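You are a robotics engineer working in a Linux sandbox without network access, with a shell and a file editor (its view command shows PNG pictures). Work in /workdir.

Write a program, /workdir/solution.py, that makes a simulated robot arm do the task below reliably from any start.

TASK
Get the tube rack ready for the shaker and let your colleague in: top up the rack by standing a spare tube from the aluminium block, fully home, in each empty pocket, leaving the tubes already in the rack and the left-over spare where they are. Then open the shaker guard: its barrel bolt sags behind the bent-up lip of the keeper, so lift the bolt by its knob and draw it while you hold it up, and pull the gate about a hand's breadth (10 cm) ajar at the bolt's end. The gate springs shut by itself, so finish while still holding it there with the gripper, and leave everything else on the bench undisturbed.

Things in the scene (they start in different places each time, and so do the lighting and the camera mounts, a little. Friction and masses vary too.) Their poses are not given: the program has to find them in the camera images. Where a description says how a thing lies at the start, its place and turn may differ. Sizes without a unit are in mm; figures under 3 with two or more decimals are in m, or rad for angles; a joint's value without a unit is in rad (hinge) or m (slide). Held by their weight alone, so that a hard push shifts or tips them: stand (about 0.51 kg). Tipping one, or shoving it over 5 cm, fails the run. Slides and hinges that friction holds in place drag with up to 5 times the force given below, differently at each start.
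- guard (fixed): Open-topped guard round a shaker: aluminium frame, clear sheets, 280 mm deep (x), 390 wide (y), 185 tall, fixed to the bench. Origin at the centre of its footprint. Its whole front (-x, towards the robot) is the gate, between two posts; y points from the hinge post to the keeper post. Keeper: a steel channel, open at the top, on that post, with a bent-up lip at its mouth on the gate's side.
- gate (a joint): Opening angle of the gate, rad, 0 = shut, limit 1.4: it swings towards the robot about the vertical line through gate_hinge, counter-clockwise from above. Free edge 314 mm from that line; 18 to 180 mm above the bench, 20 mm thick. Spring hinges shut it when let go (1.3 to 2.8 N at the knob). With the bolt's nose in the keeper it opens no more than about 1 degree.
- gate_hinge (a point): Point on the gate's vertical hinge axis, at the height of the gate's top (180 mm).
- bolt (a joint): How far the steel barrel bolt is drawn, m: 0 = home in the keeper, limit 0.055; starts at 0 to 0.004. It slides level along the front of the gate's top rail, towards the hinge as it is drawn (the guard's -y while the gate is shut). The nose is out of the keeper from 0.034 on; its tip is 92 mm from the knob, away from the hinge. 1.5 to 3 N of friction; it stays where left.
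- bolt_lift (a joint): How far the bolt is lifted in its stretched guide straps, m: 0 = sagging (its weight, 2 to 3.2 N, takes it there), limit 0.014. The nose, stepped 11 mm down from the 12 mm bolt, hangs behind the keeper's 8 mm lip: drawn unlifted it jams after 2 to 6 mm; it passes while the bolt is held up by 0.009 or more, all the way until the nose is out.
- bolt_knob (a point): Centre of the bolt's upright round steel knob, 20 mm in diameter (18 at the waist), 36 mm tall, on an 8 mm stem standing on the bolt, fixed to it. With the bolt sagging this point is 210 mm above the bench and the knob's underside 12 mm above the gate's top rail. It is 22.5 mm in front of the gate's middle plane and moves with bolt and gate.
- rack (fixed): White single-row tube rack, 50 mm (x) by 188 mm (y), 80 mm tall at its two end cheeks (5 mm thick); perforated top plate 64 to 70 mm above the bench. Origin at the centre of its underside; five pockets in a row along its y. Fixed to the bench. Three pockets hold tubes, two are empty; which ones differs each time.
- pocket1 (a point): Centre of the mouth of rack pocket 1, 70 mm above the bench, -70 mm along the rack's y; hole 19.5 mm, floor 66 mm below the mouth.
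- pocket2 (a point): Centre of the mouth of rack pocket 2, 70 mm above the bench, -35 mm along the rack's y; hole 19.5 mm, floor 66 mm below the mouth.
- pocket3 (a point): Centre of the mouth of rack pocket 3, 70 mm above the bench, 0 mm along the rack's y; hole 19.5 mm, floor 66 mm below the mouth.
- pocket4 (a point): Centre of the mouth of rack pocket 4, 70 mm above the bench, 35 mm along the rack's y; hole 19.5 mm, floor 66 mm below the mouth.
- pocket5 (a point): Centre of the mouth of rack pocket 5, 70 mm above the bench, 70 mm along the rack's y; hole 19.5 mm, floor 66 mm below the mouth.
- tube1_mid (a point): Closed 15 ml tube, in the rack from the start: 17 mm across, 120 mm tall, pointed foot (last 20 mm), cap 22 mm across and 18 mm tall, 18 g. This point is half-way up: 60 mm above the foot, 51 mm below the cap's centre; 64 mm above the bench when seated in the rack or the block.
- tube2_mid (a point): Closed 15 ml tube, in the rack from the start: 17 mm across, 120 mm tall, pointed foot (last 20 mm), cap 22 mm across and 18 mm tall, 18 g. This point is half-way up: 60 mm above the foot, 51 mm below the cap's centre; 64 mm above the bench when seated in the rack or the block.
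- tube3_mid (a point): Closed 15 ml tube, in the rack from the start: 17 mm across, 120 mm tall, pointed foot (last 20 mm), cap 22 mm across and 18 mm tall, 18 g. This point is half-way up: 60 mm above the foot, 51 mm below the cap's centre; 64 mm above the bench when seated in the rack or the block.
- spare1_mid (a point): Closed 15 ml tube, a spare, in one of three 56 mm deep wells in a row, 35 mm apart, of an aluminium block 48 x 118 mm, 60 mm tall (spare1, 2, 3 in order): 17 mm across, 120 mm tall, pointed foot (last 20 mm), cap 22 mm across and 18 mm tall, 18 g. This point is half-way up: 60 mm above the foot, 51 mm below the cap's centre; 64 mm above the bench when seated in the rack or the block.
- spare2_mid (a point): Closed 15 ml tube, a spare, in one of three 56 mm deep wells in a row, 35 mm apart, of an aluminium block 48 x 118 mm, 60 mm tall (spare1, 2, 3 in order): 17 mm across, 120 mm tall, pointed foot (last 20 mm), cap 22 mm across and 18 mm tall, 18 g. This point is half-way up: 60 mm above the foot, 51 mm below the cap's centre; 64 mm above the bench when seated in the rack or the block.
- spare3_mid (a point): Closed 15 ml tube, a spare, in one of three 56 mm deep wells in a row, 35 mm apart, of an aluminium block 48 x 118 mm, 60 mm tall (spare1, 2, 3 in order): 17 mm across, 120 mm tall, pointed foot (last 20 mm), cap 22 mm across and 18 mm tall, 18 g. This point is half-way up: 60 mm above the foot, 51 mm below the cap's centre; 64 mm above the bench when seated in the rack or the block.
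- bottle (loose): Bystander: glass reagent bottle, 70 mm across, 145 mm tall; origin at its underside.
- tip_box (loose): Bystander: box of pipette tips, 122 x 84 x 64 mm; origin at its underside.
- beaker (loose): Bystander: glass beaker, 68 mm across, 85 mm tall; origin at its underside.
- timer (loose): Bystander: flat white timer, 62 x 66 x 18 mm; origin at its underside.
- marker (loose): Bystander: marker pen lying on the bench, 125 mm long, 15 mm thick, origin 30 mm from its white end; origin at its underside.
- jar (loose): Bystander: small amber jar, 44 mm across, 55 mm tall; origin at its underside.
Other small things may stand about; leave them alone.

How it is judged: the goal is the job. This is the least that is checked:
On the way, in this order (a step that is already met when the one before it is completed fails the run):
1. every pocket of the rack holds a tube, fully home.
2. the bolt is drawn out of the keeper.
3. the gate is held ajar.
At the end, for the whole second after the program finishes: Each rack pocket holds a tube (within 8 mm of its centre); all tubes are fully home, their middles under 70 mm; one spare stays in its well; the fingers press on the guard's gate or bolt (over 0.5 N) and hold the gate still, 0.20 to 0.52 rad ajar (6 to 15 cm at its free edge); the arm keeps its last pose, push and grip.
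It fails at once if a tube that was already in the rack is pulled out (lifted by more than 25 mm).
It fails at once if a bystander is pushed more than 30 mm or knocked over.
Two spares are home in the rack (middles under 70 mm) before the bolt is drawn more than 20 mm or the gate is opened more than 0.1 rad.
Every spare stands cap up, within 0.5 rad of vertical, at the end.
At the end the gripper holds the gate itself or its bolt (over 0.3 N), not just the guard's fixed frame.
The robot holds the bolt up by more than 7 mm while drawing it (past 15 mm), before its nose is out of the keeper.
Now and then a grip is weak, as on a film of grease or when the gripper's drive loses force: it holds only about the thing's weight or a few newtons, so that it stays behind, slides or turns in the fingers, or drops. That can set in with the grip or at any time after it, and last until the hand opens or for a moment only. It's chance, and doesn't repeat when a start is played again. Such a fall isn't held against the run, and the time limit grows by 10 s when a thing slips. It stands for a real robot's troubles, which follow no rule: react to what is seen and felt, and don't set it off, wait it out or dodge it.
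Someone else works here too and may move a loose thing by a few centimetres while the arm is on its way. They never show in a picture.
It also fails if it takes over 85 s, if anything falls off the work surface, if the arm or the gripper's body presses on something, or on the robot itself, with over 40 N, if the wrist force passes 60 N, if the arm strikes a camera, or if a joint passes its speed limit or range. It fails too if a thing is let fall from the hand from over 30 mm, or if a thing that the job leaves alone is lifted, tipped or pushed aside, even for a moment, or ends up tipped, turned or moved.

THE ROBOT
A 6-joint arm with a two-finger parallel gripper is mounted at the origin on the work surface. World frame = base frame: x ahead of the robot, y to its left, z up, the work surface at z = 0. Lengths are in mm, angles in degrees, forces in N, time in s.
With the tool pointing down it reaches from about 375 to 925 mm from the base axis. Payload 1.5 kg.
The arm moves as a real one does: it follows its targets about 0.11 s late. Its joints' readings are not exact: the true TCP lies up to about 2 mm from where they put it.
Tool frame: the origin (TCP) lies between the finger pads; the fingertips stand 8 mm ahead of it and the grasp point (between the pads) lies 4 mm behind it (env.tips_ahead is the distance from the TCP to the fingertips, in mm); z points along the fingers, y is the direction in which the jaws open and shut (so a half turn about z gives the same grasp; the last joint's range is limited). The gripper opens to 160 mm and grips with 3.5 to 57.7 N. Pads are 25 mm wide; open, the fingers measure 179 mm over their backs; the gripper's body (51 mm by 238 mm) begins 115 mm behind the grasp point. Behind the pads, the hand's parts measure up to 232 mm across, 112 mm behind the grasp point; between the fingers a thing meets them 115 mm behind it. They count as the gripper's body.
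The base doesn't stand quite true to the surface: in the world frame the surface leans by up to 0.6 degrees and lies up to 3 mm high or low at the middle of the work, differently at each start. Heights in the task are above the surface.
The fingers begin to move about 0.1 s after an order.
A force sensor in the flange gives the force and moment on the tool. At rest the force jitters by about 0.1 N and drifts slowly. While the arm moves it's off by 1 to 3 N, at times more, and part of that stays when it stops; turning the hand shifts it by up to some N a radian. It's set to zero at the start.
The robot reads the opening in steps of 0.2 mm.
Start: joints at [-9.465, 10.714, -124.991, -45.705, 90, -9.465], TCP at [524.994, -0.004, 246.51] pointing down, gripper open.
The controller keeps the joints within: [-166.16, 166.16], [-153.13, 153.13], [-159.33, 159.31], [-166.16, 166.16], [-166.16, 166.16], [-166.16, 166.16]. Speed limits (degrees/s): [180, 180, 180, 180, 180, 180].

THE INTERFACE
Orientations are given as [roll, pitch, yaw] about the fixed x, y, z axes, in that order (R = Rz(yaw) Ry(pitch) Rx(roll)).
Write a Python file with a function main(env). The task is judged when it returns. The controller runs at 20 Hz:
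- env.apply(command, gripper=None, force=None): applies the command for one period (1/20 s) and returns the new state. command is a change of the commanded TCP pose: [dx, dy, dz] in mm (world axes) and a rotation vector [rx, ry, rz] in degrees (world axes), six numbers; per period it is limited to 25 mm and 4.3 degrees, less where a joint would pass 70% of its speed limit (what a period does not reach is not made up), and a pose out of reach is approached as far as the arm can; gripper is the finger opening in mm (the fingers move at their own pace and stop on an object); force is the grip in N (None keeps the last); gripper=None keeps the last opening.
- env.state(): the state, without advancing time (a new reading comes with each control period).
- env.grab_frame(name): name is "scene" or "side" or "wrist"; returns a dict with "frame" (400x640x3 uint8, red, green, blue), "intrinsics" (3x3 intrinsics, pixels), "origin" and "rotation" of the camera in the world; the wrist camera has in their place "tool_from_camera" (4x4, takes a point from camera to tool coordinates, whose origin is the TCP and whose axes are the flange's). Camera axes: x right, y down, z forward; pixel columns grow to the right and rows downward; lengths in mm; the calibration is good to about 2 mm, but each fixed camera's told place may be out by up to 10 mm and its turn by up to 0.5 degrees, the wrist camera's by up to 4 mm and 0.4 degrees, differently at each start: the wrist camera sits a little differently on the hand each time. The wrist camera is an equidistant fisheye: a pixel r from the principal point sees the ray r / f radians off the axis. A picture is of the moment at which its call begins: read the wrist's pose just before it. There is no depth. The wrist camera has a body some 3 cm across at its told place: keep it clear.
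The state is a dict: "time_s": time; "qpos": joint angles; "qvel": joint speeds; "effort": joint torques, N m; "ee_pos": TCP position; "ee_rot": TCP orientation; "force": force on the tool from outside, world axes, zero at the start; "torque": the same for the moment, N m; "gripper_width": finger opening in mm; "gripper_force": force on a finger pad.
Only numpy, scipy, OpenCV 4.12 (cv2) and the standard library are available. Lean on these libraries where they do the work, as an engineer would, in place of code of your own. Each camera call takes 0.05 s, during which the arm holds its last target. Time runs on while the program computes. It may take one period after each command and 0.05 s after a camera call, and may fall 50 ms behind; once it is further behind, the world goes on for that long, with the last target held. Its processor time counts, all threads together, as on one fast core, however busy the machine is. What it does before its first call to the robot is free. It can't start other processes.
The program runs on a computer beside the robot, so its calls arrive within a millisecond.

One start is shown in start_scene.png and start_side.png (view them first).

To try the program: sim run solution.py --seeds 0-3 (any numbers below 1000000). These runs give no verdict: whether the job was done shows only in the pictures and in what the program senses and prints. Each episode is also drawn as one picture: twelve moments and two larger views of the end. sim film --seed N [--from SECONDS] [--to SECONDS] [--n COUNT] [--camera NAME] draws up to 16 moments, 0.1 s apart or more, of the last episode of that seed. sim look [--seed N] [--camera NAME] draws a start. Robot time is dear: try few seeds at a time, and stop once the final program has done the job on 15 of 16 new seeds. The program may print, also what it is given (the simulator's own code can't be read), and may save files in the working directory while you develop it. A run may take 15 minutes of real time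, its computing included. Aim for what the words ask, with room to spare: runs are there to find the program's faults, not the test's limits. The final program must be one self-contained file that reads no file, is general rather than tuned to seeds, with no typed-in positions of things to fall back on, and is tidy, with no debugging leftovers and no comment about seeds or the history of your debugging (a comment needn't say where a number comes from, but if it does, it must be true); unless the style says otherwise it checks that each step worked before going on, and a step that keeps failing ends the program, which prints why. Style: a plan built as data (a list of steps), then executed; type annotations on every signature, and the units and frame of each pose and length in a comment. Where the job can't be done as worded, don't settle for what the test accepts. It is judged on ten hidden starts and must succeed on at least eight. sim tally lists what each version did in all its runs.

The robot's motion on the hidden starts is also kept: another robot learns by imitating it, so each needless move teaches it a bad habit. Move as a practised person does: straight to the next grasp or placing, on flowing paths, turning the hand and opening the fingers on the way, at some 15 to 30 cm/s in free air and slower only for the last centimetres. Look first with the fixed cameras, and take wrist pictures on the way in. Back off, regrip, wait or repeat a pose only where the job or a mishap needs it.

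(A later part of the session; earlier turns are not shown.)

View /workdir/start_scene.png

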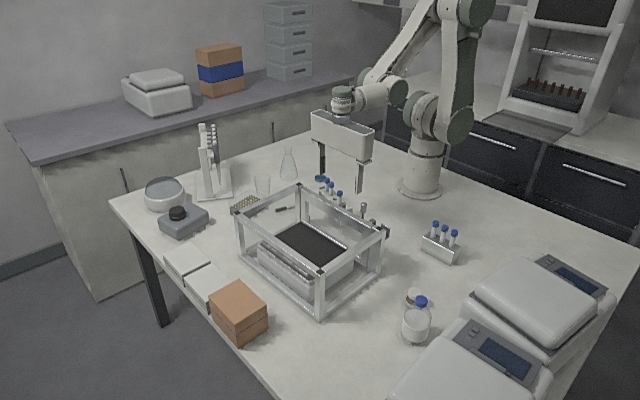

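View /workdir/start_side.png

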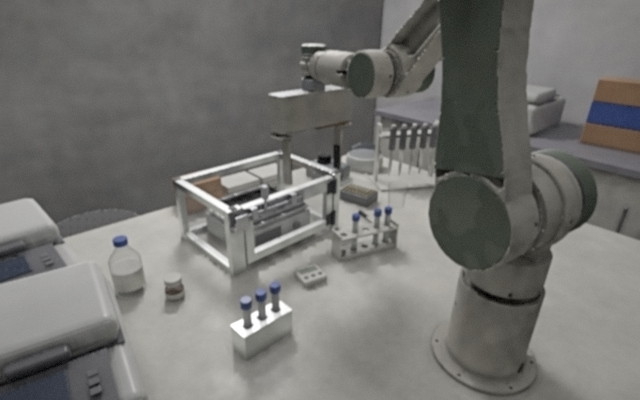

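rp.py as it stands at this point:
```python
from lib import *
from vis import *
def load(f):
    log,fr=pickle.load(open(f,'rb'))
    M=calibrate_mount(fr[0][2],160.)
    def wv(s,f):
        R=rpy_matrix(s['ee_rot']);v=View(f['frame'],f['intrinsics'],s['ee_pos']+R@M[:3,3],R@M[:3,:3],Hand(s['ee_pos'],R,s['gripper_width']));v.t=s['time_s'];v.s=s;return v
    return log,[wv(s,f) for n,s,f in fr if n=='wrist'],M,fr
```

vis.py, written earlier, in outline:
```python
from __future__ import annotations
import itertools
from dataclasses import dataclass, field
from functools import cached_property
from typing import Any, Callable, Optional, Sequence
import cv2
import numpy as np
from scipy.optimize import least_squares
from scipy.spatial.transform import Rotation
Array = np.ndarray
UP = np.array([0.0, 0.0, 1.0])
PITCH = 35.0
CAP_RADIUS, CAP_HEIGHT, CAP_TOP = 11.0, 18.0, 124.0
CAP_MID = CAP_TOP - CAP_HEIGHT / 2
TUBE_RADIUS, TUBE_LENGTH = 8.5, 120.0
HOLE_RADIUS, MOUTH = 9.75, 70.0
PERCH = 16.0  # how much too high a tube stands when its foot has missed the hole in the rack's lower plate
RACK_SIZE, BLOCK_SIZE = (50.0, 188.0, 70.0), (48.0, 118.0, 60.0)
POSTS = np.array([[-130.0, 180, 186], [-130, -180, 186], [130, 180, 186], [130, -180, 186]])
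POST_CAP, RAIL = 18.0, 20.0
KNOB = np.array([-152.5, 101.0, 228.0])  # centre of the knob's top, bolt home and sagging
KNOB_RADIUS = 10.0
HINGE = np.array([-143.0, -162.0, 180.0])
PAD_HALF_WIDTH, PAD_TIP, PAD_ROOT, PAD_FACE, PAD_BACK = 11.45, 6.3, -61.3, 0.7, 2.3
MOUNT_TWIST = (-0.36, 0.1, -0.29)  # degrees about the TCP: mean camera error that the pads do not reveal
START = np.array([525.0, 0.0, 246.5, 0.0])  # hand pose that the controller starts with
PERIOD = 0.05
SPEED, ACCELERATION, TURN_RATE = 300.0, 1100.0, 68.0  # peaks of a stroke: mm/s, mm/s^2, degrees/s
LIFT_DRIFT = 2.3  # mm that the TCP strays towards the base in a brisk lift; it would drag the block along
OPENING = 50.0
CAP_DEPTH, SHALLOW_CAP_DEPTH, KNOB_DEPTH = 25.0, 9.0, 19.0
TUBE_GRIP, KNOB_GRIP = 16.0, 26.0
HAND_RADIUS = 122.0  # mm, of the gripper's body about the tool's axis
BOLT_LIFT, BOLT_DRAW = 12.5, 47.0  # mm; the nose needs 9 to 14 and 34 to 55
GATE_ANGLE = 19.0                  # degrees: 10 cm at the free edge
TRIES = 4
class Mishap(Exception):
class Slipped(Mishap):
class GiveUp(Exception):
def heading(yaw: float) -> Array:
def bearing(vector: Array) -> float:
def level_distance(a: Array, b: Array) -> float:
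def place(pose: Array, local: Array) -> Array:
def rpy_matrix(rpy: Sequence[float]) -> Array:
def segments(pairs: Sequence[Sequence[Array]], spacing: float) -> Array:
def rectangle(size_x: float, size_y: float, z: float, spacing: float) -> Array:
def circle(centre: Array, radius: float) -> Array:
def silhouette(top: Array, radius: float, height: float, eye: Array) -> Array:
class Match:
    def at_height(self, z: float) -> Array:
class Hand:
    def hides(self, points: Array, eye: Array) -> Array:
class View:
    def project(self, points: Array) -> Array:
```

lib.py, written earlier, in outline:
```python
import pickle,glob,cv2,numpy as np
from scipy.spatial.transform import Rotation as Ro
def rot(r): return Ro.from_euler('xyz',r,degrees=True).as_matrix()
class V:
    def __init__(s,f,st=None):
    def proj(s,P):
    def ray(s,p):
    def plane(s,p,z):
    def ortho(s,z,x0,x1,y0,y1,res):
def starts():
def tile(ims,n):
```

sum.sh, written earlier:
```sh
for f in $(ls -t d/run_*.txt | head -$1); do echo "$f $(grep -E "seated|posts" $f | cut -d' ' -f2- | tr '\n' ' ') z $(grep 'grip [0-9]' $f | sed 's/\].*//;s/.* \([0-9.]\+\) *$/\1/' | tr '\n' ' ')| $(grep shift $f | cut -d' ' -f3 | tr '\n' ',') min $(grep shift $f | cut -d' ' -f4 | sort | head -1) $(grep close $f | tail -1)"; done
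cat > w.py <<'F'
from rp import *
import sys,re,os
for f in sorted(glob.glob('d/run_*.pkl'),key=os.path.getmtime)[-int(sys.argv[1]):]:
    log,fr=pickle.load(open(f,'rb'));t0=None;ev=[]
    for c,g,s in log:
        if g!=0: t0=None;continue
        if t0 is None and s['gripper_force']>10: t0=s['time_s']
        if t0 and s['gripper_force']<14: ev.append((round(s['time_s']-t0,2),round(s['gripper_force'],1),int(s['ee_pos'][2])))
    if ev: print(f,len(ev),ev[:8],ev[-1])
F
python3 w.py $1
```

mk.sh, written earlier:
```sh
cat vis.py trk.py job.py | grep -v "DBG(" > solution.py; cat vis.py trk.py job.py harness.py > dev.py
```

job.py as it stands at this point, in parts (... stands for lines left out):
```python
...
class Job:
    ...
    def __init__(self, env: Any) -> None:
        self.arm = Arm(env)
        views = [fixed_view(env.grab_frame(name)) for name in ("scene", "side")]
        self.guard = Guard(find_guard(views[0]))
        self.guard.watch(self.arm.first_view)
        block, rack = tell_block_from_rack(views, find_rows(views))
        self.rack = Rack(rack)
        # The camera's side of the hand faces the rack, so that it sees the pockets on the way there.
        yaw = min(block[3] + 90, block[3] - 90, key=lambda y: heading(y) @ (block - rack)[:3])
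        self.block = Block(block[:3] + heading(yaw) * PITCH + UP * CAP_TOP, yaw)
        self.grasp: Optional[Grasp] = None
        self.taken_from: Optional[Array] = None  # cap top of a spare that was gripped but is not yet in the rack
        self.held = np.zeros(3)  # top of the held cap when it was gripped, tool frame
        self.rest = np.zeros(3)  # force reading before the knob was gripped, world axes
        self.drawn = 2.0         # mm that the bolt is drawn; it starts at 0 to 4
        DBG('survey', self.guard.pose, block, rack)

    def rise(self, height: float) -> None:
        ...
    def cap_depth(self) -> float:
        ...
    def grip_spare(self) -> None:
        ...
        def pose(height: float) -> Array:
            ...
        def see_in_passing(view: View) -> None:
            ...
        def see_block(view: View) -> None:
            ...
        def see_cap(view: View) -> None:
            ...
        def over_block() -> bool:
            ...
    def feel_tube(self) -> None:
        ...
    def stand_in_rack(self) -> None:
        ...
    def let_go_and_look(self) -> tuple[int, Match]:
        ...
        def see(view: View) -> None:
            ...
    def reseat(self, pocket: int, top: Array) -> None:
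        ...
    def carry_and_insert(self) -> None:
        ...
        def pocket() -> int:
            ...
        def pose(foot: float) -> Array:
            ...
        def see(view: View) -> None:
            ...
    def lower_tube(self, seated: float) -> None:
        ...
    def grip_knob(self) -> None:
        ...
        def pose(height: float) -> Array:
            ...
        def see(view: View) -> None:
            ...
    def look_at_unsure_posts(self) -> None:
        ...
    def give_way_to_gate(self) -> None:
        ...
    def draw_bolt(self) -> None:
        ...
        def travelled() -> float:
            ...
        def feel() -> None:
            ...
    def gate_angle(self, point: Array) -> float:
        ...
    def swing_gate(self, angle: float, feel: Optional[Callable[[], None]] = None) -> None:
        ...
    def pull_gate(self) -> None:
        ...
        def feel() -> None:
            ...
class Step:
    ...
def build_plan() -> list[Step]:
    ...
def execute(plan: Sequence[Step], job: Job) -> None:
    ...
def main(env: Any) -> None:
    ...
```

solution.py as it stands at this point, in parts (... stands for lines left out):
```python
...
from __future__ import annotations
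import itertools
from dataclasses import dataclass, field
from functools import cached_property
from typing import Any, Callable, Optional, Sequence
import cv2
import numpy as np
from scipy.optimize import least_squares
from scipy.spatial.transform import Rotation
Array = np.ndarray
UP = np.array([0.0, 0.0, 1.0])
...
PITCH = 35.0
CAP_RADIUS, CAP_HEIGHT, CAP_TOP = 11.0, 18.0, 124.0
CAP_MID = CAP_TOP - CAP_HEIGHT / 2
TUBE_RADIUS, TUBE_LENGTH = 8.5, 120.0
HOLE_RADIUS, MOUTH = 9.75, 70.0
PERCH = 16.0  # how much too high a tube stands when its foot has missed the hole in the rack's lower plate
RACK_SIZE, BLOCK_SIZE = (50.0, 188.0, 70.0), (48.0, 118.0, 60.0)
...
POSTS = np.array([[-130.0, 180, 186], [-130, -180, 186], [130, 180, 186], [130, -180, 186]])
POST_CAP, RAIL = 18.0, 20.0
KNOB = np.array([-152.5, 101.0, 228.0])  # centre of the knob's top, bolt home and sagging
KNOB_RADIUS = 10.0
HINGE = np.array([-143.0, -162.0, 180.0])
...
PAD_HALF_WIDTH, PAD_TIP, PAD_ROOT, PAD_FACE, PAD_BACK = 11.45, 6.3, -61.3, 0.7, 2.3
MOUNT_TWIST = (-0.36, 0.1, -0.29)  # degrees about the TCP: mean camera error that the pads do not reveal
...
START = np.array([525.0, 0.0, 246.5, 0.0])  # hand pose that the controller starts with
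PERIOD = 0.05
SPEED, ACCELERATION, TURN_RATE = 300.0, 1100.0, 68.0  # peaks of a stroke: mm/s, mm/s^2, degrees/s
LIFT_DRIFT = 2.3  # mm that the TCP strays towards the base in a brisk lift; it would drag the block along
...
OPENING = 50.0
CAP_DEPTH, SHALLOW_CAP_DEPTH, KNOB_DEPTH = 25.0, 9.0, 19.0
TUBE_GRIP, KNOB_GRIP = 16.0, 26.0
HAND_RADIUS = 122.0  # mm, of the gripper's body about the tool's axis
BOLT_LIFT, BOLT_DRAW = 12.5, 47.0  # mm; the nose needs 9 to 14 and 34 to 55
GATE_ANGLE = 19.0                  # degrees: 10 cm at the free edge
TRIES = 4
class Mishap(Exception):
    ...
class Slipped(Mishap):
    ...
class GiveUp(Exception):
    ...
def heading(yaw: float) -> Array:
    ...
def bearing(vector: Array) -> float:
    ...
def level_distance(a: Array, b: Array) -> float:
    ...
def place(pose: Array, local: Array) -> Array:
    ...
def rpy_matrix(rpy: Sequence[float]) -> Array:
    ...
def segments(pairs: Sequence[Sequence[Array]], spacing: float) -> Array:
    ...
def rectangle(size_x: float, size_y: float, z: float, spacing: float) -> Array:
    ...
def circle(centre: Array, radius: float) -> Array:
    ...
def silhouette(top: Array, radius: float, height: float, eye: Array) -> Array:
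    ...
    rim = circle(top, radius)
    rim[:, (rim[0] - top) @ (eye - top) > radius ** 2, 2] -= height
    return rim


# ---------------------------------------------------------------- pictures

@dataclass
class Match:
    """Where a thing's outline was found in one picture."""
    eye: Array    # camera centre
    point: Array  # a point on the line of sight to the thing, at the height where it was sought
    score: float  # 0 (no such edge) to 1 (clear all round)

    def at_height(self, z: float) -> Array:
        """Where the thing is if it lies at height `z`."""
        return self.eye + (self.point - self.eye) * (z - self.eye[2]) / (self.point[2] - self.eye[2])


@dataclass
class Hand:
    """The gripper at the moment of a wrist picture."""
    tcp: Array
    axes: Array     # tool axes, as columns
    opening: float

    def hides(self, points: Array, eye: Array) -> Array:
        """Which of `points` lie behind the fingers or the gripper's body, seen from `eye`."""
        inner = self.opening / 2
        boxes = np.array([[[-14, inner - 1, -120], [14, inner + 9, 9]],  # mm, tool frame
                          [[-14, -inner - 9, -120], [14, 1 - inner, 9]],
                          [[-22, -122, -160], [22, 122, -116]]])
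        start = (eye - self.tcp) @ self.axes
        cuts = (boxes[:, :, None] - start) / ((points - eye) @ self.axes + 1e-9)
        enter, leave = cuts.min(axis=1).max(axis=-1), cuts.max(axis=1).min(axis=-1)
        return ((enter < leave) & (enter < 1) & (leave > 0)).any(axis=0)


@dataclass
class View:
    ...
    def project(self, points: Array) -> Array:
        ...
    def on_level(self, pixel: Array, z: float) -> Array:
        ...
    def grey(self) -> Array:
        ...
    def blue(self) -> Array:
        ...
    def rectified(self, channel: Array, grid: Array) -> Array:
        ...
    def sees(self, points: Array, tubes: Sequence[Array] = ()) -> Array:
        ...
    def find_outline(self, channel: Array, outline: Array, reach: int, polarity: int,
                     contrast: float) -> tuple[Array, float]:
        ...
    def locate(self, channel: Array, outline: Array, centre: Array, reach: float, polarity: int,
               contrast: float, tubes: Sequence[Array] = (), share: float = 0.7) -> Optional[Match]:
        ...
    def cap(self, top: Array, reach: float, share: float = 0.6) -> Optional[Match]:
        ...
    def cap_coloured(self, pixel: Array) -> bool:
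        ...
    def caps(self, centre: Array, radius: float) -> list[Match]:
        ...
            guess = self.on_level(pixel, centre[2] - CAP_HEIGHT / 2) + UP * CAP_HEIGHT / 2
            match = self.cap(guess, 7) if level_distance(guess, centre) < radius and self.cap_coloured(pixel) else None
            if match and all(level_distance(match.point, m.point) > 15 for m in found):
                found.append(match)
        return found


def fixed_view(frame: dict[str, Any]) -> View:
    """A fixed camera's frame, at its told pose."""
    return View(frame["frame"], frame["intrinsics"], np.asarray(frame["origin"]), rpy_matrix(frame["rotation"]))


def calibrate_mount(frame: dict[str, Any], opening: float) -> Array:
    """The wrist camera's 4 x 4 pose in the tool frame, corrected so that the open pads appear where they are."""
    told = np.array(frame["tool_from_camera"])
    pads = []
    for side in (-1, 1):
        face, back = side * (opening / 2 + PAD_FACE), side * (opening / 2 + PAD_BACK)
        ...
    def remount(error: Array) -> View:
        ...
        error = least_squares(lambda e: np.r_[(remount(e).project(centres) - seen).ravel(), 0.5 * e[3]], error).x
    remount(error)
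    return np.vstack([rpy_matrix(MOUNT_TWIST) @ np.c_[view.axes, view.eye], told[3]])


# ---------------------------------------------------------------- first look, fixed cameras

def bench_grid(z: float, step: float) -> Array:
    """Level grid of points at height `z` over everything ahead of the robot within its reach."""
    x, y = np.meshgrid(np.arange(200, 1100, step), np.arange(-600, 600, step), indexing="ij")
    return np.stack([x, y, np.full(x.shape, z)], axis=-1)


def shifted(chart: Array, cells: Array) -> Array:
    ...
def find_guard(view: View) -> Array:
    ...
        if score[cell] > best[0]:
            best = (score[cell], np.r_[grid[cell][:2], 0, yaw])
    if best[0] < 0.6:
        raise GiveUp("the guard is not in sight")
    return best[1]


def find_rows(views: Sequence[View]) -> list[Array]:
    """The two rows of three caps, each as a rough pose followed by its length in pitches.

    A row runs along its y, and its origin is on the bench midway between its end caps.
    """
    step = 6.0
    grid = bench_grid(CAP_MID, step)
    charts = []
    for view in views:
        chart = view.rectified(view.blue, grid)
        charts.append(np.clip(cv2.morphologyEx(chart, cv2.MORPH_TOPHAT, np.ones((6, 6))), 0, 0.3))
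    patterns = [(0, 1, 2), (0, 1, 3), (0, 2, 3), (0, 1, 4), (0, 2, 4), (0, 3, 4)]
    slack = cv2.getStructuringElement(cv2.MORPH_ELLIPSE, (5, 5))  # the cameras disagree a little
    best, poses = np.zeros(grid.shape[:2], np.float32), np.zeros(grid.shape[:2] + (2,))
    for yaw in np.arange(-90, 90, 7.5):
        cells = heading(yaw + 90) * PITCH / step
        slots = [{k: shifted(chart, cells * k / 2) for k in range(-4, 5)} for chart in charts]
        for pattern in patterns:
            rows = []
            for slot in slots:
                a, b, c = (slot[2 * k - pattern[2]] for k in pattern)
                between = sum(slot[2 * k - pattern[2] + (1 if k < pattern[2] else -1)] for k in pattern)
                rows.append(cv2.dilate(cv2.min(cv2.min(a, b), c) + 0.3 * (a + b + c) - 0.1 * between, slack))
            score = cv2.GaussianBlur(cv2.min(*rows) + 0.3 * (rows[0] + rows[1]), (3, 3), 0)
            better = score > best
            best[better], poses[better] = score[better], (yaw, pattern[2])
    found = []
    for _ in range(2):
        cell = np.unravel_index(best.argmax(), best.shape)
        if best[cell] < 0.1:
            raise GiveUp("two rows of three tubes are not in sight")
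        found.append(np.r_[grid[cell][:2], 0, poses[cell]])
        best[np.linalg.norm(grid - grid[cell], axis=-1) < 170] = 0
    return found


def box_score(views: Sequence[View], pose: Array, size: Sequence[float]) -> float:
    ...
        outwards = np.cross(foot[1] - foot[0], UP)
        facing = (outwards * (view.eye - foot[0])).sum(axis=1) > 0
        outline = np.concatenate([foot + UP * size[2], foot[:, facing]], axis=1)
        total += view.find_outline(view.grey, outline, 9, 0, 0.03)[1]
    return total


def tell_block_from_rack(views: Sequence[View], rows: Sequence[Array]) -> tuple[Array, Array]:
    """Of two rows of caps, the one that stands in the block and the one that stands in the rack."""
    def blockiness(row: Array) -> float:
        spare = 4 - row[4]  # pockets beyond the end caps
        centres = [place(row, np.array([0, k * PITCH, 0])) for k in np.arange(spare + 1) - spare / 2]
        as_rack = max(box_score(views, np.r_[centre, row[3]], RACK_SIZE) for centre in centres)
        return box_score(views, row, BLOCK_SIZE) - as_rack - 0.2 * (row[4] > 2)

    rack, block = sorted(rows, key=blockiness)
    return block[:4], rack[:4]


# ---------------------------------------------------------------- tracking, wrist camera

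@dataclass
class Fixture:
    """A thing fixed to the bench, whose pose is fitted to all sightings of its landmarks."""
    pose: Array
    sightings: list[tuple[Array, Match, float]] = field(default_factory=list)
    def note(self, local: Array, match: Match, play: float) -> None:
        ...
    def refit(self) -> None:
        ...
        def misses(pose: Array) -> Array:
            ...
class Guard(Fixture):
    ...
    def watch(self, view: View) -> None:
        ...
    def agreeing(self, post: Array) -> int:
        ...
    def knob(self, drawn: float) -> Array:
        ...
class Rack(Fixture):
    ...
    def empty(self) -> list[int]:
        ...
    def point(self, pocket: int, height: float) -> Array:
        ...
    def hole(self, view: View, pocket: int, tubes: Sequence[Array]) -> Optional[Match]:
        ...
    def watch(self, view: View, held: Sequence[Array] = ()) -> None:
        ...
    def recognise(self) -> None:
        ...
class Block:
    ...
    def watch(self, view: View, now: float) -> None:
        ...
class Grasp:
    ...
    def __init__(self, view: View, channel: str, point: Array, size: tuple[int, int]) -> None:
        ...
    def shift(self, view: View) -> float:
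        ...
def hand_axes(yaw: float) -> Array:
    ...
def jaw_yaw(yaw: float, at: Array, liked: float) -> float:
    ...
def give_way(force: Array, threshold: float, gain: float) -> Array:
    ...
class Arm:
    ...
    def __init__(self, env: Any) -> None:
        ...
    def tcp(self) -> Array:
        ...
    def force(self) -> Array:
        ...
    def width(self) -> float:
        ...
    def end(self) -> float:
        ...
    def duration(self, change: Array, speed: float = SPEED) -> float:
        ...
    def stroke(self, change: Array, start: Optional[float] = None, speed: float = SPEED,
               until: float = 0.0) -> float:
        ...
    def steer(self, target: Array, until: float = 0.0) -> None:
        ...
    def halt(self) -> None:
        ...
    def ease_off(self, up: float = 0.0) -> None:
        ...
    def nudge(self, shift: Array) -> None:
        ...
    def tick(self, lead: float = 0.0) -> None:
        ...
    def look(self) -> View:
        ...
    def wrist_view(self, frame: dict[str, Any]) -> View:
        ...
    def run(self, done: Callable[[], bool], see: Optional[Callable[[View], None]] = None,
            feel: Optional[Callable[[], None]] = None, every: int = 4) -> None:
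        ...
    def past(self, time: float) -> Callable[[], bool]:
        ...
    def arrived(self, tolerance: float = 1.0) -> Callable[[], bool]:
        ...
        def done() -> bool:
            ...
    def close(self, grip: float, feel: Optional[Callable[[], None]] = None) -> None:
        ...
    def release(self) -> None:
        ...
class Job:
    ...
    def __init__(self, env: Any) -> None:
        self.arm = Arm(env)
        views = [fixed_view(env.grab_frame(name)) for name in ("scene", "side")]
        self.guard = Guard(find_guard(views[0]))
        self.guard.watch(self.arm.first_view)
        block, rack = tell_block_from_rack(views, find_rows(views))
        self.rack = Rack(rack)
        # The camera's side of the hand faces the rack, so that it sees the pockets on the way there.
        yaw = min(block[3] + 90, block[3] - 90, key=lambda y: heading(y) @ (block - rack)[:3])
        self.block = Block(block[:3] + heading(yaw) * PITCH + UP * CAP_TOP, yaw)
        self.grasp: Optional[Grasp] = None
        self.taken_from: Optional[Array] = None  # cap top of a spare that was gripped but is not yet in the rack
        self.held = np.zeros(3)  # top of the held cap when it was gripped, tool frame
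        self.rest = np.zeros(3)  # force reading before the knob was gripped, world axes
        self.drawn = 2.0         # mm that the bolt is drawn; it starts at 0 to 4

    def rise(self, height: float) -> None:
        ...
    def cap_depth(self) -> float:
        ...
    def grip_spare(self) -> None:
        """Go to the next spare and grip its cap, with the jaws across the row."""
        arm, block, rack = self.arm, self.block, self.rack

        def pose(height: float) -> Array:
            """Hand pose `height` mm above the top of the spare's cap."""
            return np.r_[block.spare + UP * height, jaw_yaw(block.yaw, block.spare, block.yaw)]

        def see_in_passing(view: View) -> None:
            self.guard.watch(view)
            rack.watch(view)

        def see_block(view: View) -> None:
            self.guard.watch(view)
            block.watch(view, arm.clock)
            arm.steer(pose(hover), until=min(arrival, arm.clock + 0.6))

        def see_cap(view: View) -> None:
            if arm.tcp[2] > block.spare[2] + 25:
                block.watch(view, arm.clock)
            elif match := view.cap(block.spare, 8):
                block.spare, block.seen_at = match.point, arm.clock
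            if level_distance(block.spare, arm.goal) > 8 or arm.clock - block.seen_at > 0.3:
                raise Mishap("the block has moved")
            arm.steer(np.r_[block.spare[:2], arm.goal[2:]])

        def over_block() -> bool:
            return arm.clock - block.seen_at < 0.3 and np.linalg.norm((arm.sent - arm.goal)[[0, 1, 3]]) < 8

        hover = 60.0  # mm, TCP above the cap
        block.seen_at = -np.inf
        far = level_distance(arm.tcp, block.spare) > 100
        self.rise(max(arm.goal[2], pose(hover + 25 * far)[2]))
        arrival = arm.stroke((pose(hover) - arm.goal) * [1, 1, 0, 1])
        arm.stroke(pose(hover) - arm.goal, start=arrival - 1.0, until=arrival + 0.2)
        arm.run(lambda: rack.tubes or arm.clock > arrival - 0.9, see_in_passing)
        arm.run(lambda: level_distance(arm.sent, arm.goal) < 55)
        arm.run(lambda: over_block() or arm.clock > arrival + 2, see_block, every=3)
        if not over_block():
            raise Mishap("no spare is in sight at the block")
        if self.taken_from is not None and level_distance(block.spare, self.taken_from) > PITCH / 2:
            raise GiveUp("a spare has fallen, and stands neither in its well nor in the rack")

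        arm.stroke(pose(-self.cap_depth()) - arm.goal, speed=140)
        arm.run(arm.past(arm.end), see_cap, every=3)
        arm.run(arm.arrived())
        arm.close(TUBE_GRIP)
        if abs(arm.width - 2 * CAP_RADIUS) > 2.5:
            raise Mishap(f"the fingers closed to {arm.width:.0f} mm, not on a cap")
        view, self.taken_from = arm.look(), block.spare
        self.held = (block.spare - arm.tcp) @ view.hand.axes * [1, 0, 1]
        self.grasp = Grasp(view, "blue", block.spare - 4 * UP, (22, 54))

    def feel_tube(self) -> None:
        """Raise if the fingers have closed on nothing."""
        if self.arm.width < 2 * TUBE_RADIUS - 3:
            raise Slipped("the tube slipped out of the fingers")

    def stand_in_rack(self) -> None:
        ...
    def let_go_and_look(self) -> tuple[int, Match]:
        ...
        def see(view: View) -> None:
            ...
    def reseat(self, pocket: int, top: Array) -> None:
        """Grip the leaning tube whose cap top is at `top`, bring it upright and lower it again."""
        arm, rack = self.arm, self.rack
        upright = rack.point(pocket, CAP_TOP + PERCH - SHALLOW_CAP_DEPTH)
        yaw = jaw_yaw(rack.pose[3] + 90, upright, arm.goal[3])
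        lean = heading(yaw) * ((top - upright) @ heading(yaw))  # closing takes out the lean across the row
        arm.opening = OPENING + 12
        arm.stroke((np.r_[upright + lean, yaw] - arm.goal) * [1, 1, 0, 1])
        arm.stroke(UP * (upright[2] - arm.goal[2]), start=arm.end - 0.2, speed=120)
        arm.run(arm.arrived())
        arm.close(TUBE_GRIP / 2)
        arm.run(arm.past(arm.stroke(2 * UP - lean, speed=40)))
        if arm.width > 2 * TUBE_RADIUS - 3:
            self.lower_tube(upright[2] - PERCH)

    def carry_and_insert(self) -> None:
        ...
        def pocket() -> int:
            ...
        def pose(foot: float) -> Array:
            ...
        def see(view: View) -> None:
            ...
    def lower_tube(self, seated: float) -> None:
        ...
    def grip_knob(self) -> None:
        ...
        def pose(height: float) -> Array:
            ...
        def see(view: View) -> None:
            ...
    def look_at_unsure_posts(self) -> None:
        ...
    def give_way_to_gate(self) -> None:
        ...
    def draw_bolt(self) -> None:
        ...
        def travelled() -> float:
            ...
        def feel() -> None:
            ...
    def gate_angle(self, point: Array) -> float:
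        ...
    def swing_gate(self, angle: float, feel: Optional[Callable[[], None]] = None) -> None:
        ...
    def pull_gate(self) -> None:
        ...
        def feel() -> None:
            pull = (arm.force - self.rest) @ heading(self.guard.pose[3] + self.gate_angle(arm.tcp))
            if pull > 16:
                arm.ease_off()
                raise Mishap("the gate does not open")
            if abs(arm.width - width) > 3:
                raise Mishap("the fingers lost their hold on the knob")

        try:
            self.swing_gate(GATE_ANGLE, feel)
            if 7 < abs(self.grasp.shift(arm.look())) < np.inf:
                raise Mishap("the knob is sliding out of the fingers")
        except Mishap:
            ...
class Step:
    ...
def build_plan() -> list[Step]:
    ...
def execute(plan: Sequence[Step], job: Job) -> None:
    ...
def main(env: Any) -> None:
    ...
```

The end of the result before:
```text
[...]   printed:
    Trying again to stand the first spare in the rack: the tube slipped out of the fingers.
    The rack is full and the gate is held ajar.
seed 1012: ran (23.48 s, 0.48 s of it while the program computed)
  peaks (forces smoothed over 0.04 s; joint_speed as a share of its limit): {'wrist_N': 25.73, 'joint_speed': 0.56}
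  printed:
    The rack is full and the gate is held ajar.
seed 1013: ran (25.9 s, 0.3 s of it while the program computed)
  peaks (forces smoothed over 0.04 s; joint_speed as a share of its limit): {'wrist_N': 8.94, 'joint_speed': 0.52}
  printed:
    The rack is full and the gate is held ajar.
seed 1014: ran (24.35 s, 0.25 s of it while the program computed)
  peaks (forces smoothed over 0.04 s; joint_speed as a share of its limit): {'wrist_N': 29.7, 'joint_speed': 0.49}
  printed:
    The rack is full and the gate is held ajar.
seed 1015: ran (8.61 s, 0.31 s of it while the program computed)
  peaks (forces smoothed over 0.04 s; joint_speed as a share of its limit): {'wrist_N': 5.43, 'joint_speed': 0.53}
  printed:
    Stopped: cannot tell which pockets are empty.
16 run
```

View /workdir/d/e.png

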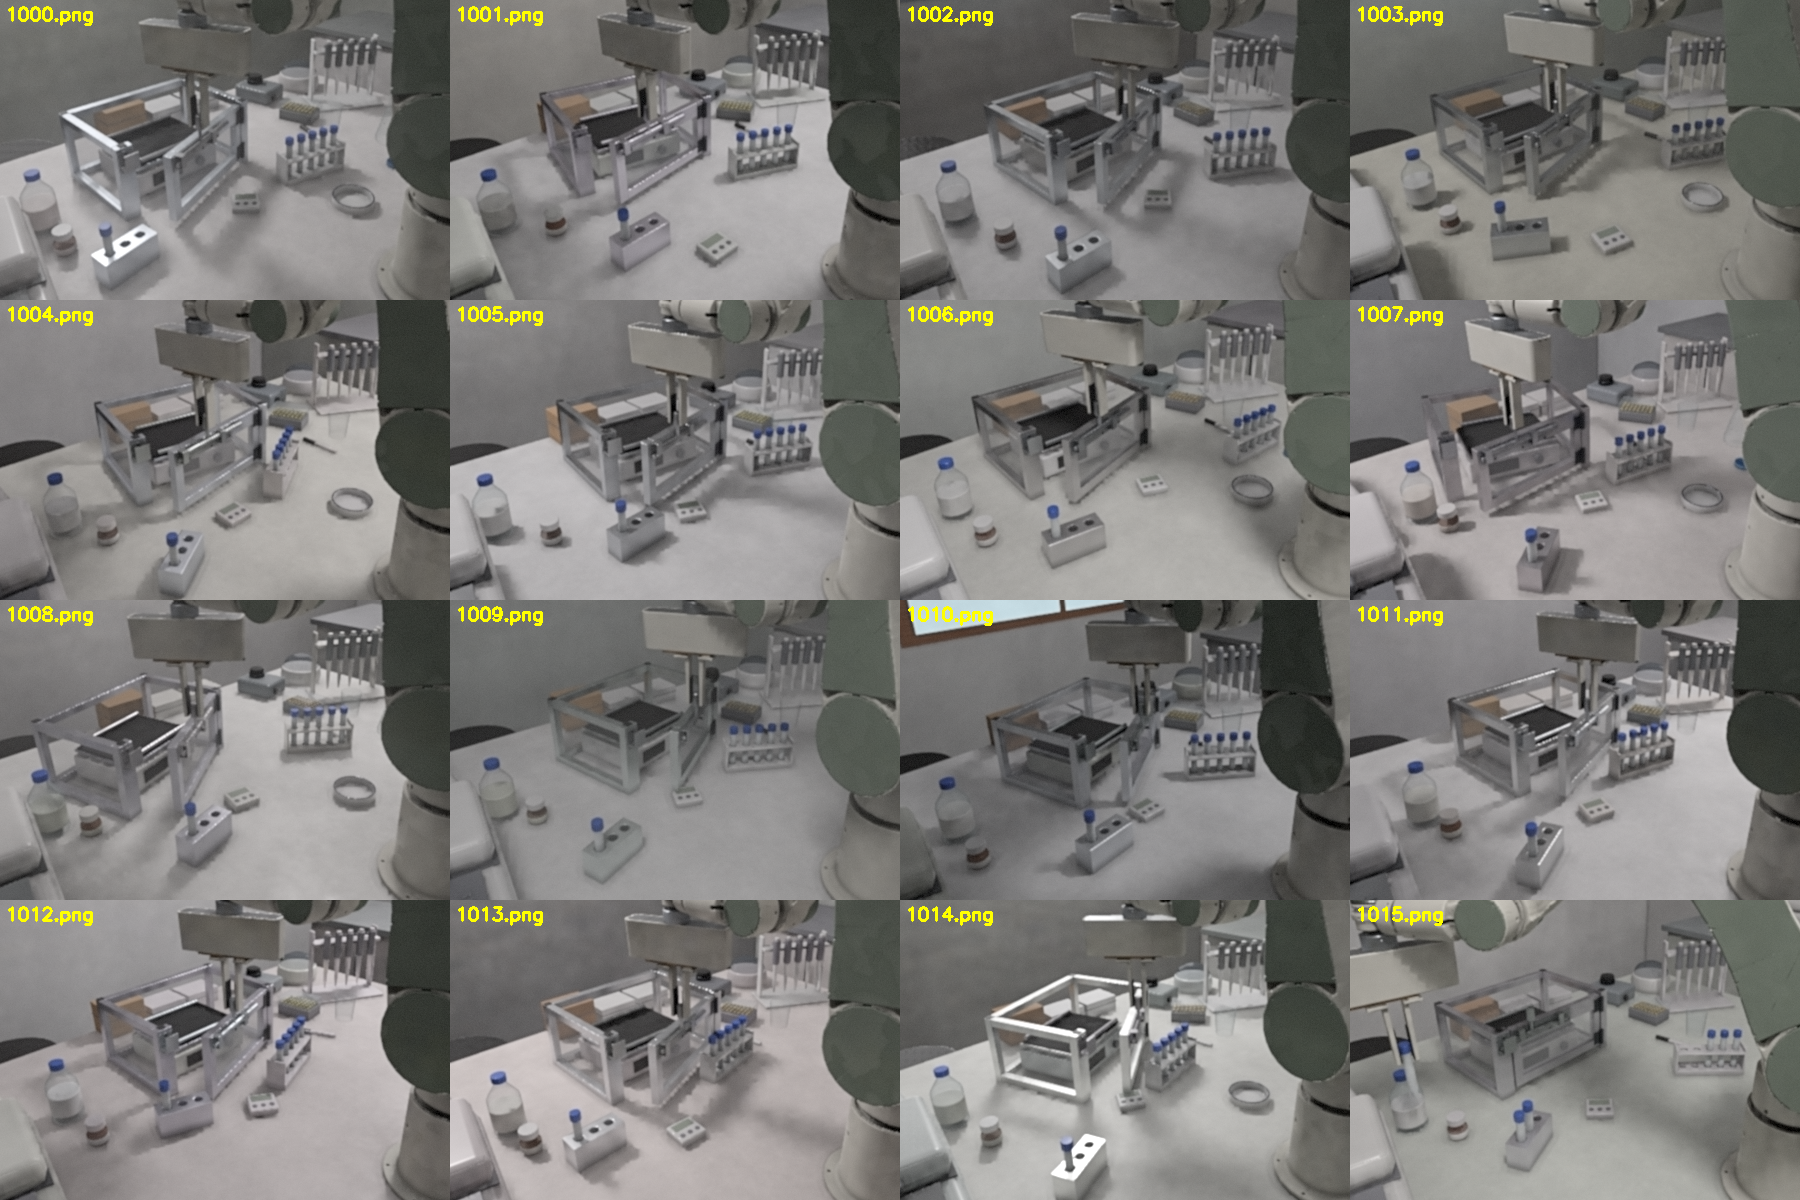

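```bash
cd /workdir; sim run dev.py --seeds 1005,1006,1015 | grep -v drawn; bash sum.sh 3; for f in $(ls -t d/run_*.txt | head -3); do grep -E "survey|recog|grip the|stand the|lift and|pull the" $f | cut -c1-200; done; cat > c4.py <<'E'
from rp import *
import os
ims=[]
for f in sorted(glob.glob('d/run_*.pkl'),key=os.path.getmtime)[-3:]:
    log,Vs,M,fr=load(f);V=[fixed_view(fr[k][2]) for k in(1,2)]
    G=bench_grid(115,6.);c=[np.clip(cv2.morphologyEx(v.rectified(v.blue,G),cv2.MORPH_TOPHAT,np.ones((6,6))),0,.3) for v in V]
    a=cv2.resize((np.dstack([c[1],c[0],0*c[0]])[::-1,::-1]*800).astype(np.uint8),(533,400))
    ims.append(np.hstack([a,V[0].image]+[cv2.resize(v.image[200:300,255:315],(240,400)) for v in Vs[-3:]]))
save('d/o.png',np.vstack(ims))
E
python3 c4.py
```

View /workdir/d/o.png

```text
seed 1005: ran (26.73 s, 0.43 s of it while the program computed)
  peaks (forces smoothed over 0.04 s; joint_speed as a share of its limit): {'wrist_N': 23.45, 'joint_speed': 0.59}
  printed:
    The rack is full and the gate is held ajar.
    tag 13741_7375 t 25.2833
seed 1006: ran (30.25 s, 0.5 s of it while the program computed)
  peaks (forces smoothed over 0.04 s; joint_speed as a share of its limit): {'wrist_N': 23.06, 'joint_speed': 0.51}
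  printed:
    The rack is full and the gate is held ajar.
    tag 13610_7831 t 28.8
seed 1015: ran (8.86 s, 0.46 s of it while the program computed)
  peaks (forces smoothed over 0.04 s; joint_speed as a share of its limit): {'wrist_N': 5.43, 'joint_speed': 0.53}
  printed:
    Stopped: cannot tell which pockets are empty.
    tag 13498_7731 t 7.4083
3 run
d/run_13741_7375.txt seated 0.18 seated -3.19 posts [11, 7]  z 99.29 99.43 | 0,1,0,0,0,0,0,0,0,1,1,0,0,1,0,-6, min 0.61 22.03 close 19.60 [ 0.02 -0.09  0.15]
d/run_13610_7831.txt seated -2.18 seated -2.85 posts [9, 6]  z 99.28 99.33 | 0,0,1,1,1,1,0,-1,0,1,0,0,0,-1,-1,-2, min 0.77 25.35 close 19.60 [-3.74 -0.93  2.6 ]
d/run_13498_7731.txt  z 99.33 | 0,1,1,1,1,2,1,1,1,1,1,1,1,1, min 0.92 
d/run_13498_7731.pkl 66 [(0.2, 11.8, 99), (0.25, 11.4, 99), (0.3, 11.3, 101), (0.35, 11.3, 105), (0.4, 11.3, 112), (0.45, 11.3, 120), (0.5, 11.3, 129), (0.55, 11.3, 139)] (4.1, 11.3, 235)
0.00 survey [723.42  15.14  -1.08  -3.47] [422. 252.   0.   0.] [ 434.  -240.     0.   -22.5]
0.00 grip the first spare
4.03 stand the first spare in the rack
6.38 recognise (0, 3, 4) {1: 0.47606909155845645, 2: 0.5669744598865509} [(1.0430435514450074, 2)]
9.13 grip the second spare
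13.23 stand the second spare in the rack
18.78 grip the bolt's knob
22.03 lift and draw the bolt
23.78 pull the gate ajar
0.00 survey [745.99  82.4    1.49  -2.91] [392. 312.   0. -15.] [ 374.  -252.     0.    -7.5]
0.00 grip the first spare
1.35 recognise (0, 1, 3) {2: 0.33023282766342166, 4: -0.013212078511714936, -1: 0.47764733314514163} [(0.31702074915170675, 2), (0.8078801608085633, 1)]
4.45 stand the first spare in the rack
10.15 grip the second spare
14.75 stand the second spare in the rack
21.10 grip the bolt's knob
25.35 lift and draw the bolt
27.10 pull the gate ajar
0.00 survey [753.02  57.92   1.71   5.67] [392. 294.   0.  30.] [662.  438.    0.   82.5]
0.00 grip the first spare
3.36 stand the first spare in the rack
```

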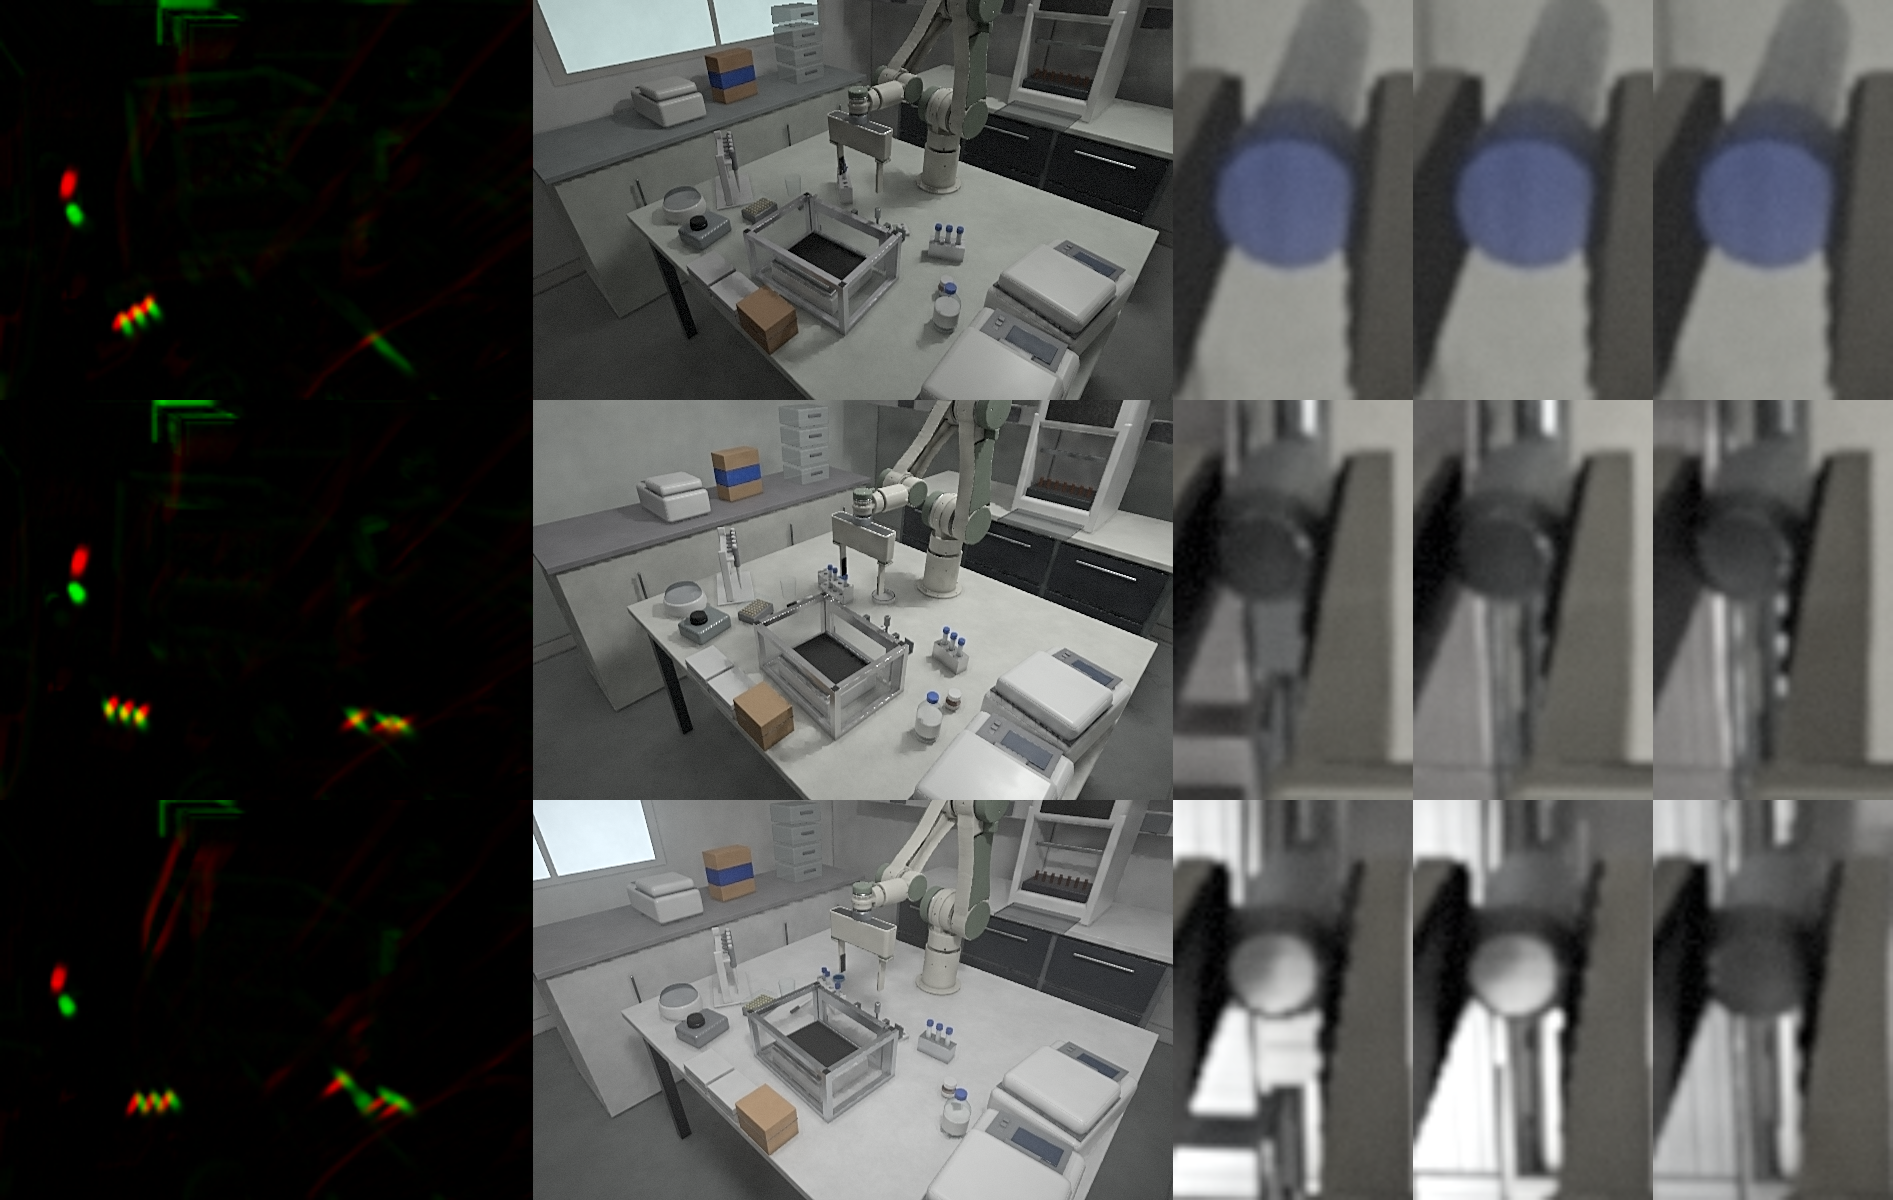

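```bash
cd /workdir; python3 - <<'E'
def edit(fn,pairs):
    s=open(fn).read()
    for a,b in pairs:
        assert a in s,a
        s=s.replace(a,b)
    open(fn,'w').write(s)
edit('vis.py',[('''def find_rows(views: Sequence[View]) -> list[Array]:
    """The two rows of three caps, each as a rough pose followed by its length in pitches.

    A row runs along its y, and its origin is on the bench midway between its end caps.
    """
''','''@dataclass
class Row:
    """Three caps in a line, as the fixed cameras see them."""
    pose: Array   # y along the row, origin on the bench midway between the end caps
    pitches: int  # from end cap to end cap
    score: float

    @property
    def sure(self) -> bool:
        """False where the caps are mostly hidden, so that other blue things score as well."""
        return self.score > 0.28


def find_rows(views: Sequence[View]) -> list[Row]:
    """The two likeliest rows of three caps, the clearer one first."""
'''),
('''        if best[cell] < 0.1:
            raise GiveUp("two rows of three tubes are not in sight")
        found.append(np.r_[grid[cell][:2], 0, poses[cell]])
''','''        yaw, pitches = poses[cell]
        found.append(Row(np.r_[grid[cell][:2], 0, yaw], int(pitches), float(best[cell])))
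'''),
('''def bench_grid''','''def look_from_outside(env: Any) -> list[View]:
    """Pictures from the two fixed cameras, at their told poses."""
    frames = [env.grab_frame(name) for name in ("scene", "side")]
    return [View(f["frame"], f["intrinsics"], np.asarray(f["origin"]), rpy_matrix(f["rotation"])) for f in frames]


def bench_grid'''),
('''def fixed_view(frame: dict[str, Any]) -> View:
    """A fixed camera's frame, at its told pose."""
    return View(frame["frame"], frame["intrinsics"], np.asarray(frame["origin"]), rpy_matrix(frame["rotation"]))


''',''),
])
s=open('trk.py').read()
a=s.index("def tell_block");b=s.index("# ---------------------------------------------------------------- tracking")
s=s[:a]+'''def tell_block_from_rack(views: Sequence[View], rows: Sequence[Row]) -> tuple[Row, Row]:
    """Of two rows of caps, the one that stands in the block and the one that stands in the rack."""
    def blockiness(row: Row) -> float:
        beyond = 4 - row.pitches  # pockets beyond the end caps
        centres = [place(row.pose, np.array([0, k * PITCH, 0])) for k in np.arange(beyond + 1) - beyond / 2]
        as_rack = max(box_score(views, np.r_[centre, row.pose[3]], RACK_SIZE) for centre in centres)
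        return box_score(views, row.pose, BLOCK_SIZE) - as_rack - 0.2 * (row.pitches > 2) - 0.2 * (not row.sure)

    rack, block = sorted(rows, key=blockiness)
    if not block.sure:
        raise GiveUp("the block with its three spares is not in sight")
    return block, rack


'''+s[b:]
open('trk.py','w').write(s)
edit('job.py',[('''        views = [fixed_view(env.grab_frame(name)) for name in ("scene", "side")]
''','''        views = look_from_outside(env)
'''),
('''        self.rack = Rack(rack)
''','''        self.rack, self.rack_hidden = Rack(rack.pose), not rack.sure
'''),
('''        yaw = min(block[3] + 90, block[3] - 90, key=lambda y: heading(y) @ (block - rack)[:3])
        self.block = Block(block[:3] + heading(yaw) * PITCH + UP * CAP_TOP, yaw)
''','''        way_back = ((rack.pose if rack.sure else START) - block.pose)[:3]
        yaw = max(block.pose[3] + 90, block.pose[3] - 90, key=lambda y: heading(y) @ way_back)
        self.block = Block(block.pose[:3] + heading(yaw) * PITCH + UP * CAP_TOP, yaw)
'''),
('''        arm.run(arm.arrived())
        arm.close(TUBE_GRIP)
''','''        arm.run(arm.arrived())
        if self.rack_hidden and not rack.tubes:
            self.find_rack_again()
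        arm.close(TUBE_GRIP)
'''),
('''    def feel_tube''','''    def find_rack_again(self) -> None:
        """Look once more with the fixed cameras, now that the arm has moved out of their way."""
        rows = find_rows(look_from_outside(self.arm.env))
        row = next(row for row in rows if level_distance(row.pose, self.block.spare) > 85)
        DBG('again', rows)
        if row.score < 0.2:
            raise GiveUp("the rack is not in sight")
        self.rack.pose, self.rack.glimpses, self.rack_hidden = row.pose, [], False

    def feel_tube'''),
('''            if 7 < abs(self.grasp.shift(arm.look())) < np.inf:
                raise Mishap("the knob is sliding out of the fingers")
''','''            if abs(self.gate_angle(arm.tcp) - GATE_ANGLE) > 3 or arm.state["gripper_force"] < 1:
                raise Mishap("the gate is not held ajar")
'''),
("DBG('survey', self.guard.pose, block, rack)","DBG('survey', self.guard.pose, block.pose, rack.pose, block.score, rack.score)"),
])
E
cat >> lib.py <<'E'
def fixed_view(f):
    import vis
    return vis.View(f["frame"], f["intrinsics"], np.asarray(f["origin"]), vis.rpy_matrix(f["rotation"]))
E
bash mk.sh; awk 'length>120' solution.py; cat > c5.py <<'E'
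from lib import *
import solution as S
R=[]
for f in glob.glob('d/run_*.pkl'):
    log,fr=pickle.load(open(f,'rb'));V=[S.View(fr[k][2]['frame'],fr[k][2]['intrinsics'],fr[k][2]['origin'],rot(fr[k][2]['rotation'])) for k in(1,2)]
    b,r=S.tell_block_from_rack(V,S.find_rows(V));R.append((r.score,b.score,*r.pose[:2],*b.pose[:2]))
R=np.array(sorted(R));print(R[:6],R[:,1].min(),R[:,5].min())
E
python3 c5.py; sim run dev.py --seeds 1015,11 | grep -v drawn;  for f in $(ls -t d/run_*.txt | head -2); do grep -E "survey|recog|again" $f | cut -c1-250; done
```

```text
[[   0.15    0.77  662.    438.    392.    294.  ]
 [   0.22    0.46  428.   -264.    476.    276.  ]
 [   0.26    0.7   386.   -306.    410.    372.  ]
 [   0.3     0.57  392.   -168.    326.    312.  ]
 [   0.3     0.65  398.   -258.    404.    276.  ]
 [   0.31    0.76  410.   -186.    410.    252.  ]] 0.3912496566772461 222.0
seed 1015: ran (27.15 s, 0.25 s of it while the program computed)
  peaks (forces smoothed over 0.04 s; joint_speed as a share of its limit): {'wrist_N': 10.84, 'joint_speed': 0.64}
  printed:
    The rack is full and the gate is held ajar.
    tag 13498_7731 t 25.75
seed 11: ran (29.16 s, 0.41 s of it while the program computed)
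  peaks (forces smoothed over 0.04 s; joint_speed as a share of its limit): {'wrist_N': 13.09, 'joint_speed': 0.64}
  printed:
    The rack is full and the gate is held ajar.
    tag 13447_7888 t 27.7583
2 run
0.00 survey [797.81 -19.53  -2.28  -3.78] [410.  372.    0.    7.5] [ 386.  -306.     0.     7.5] 0.70 0.26
0.93 recognise (0, 1, 3) {2: 0.2800610798597336, 4: 0.20719176411628723, -1: 0.0638556319475174} [(0.34391671180725103, 1), (0.48725284397602087, 2)]
1.18 recognise (0, 1, 3) {2: 0.2838400143384934, 4: 0.2020525622367859, -1: 0.06202904760837555} [(0.34586906194686895, 1), (0.4858925765752793, 2)]
3.38 again [Row(pose=([ 380., -306.,    0.,   15.]), pitches=3, score=0.5206819772720337), Row(pose=([410., 372.,   0.,   0.]), pitches=2, score=0.49405908584594727)]
7.06 recognise (0, 2, 3) {1: 0.43723568201065066, 4: -0.17068126171827316, -1: 0.43161469578742984} [(0.2665544202923775, 2), (0.8688503777980805, 1)]
0.00 survey [753.02  57.92   1.71   5.67] [392. 294.   0.  30.] [662.  438.    0.   82.5] 0.77 0.15
2.69 again [Row(pose=([ 308., -270.,    0.,  -45.]), pitches=2, score=0.4841049015522003), Row(pose=([392., 288.,   0.,  30.]), pitches=2, score=0.3501478433609009)]
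5.75 recognise (0, 1, 2) {3: 0.0, 4: 0.0, -1: 0.4766076791286469, -2: 0.49469521522521975} [(0.0, 2), (0.4766076791286469, 1), (0.9713028943538666, 0)]
```

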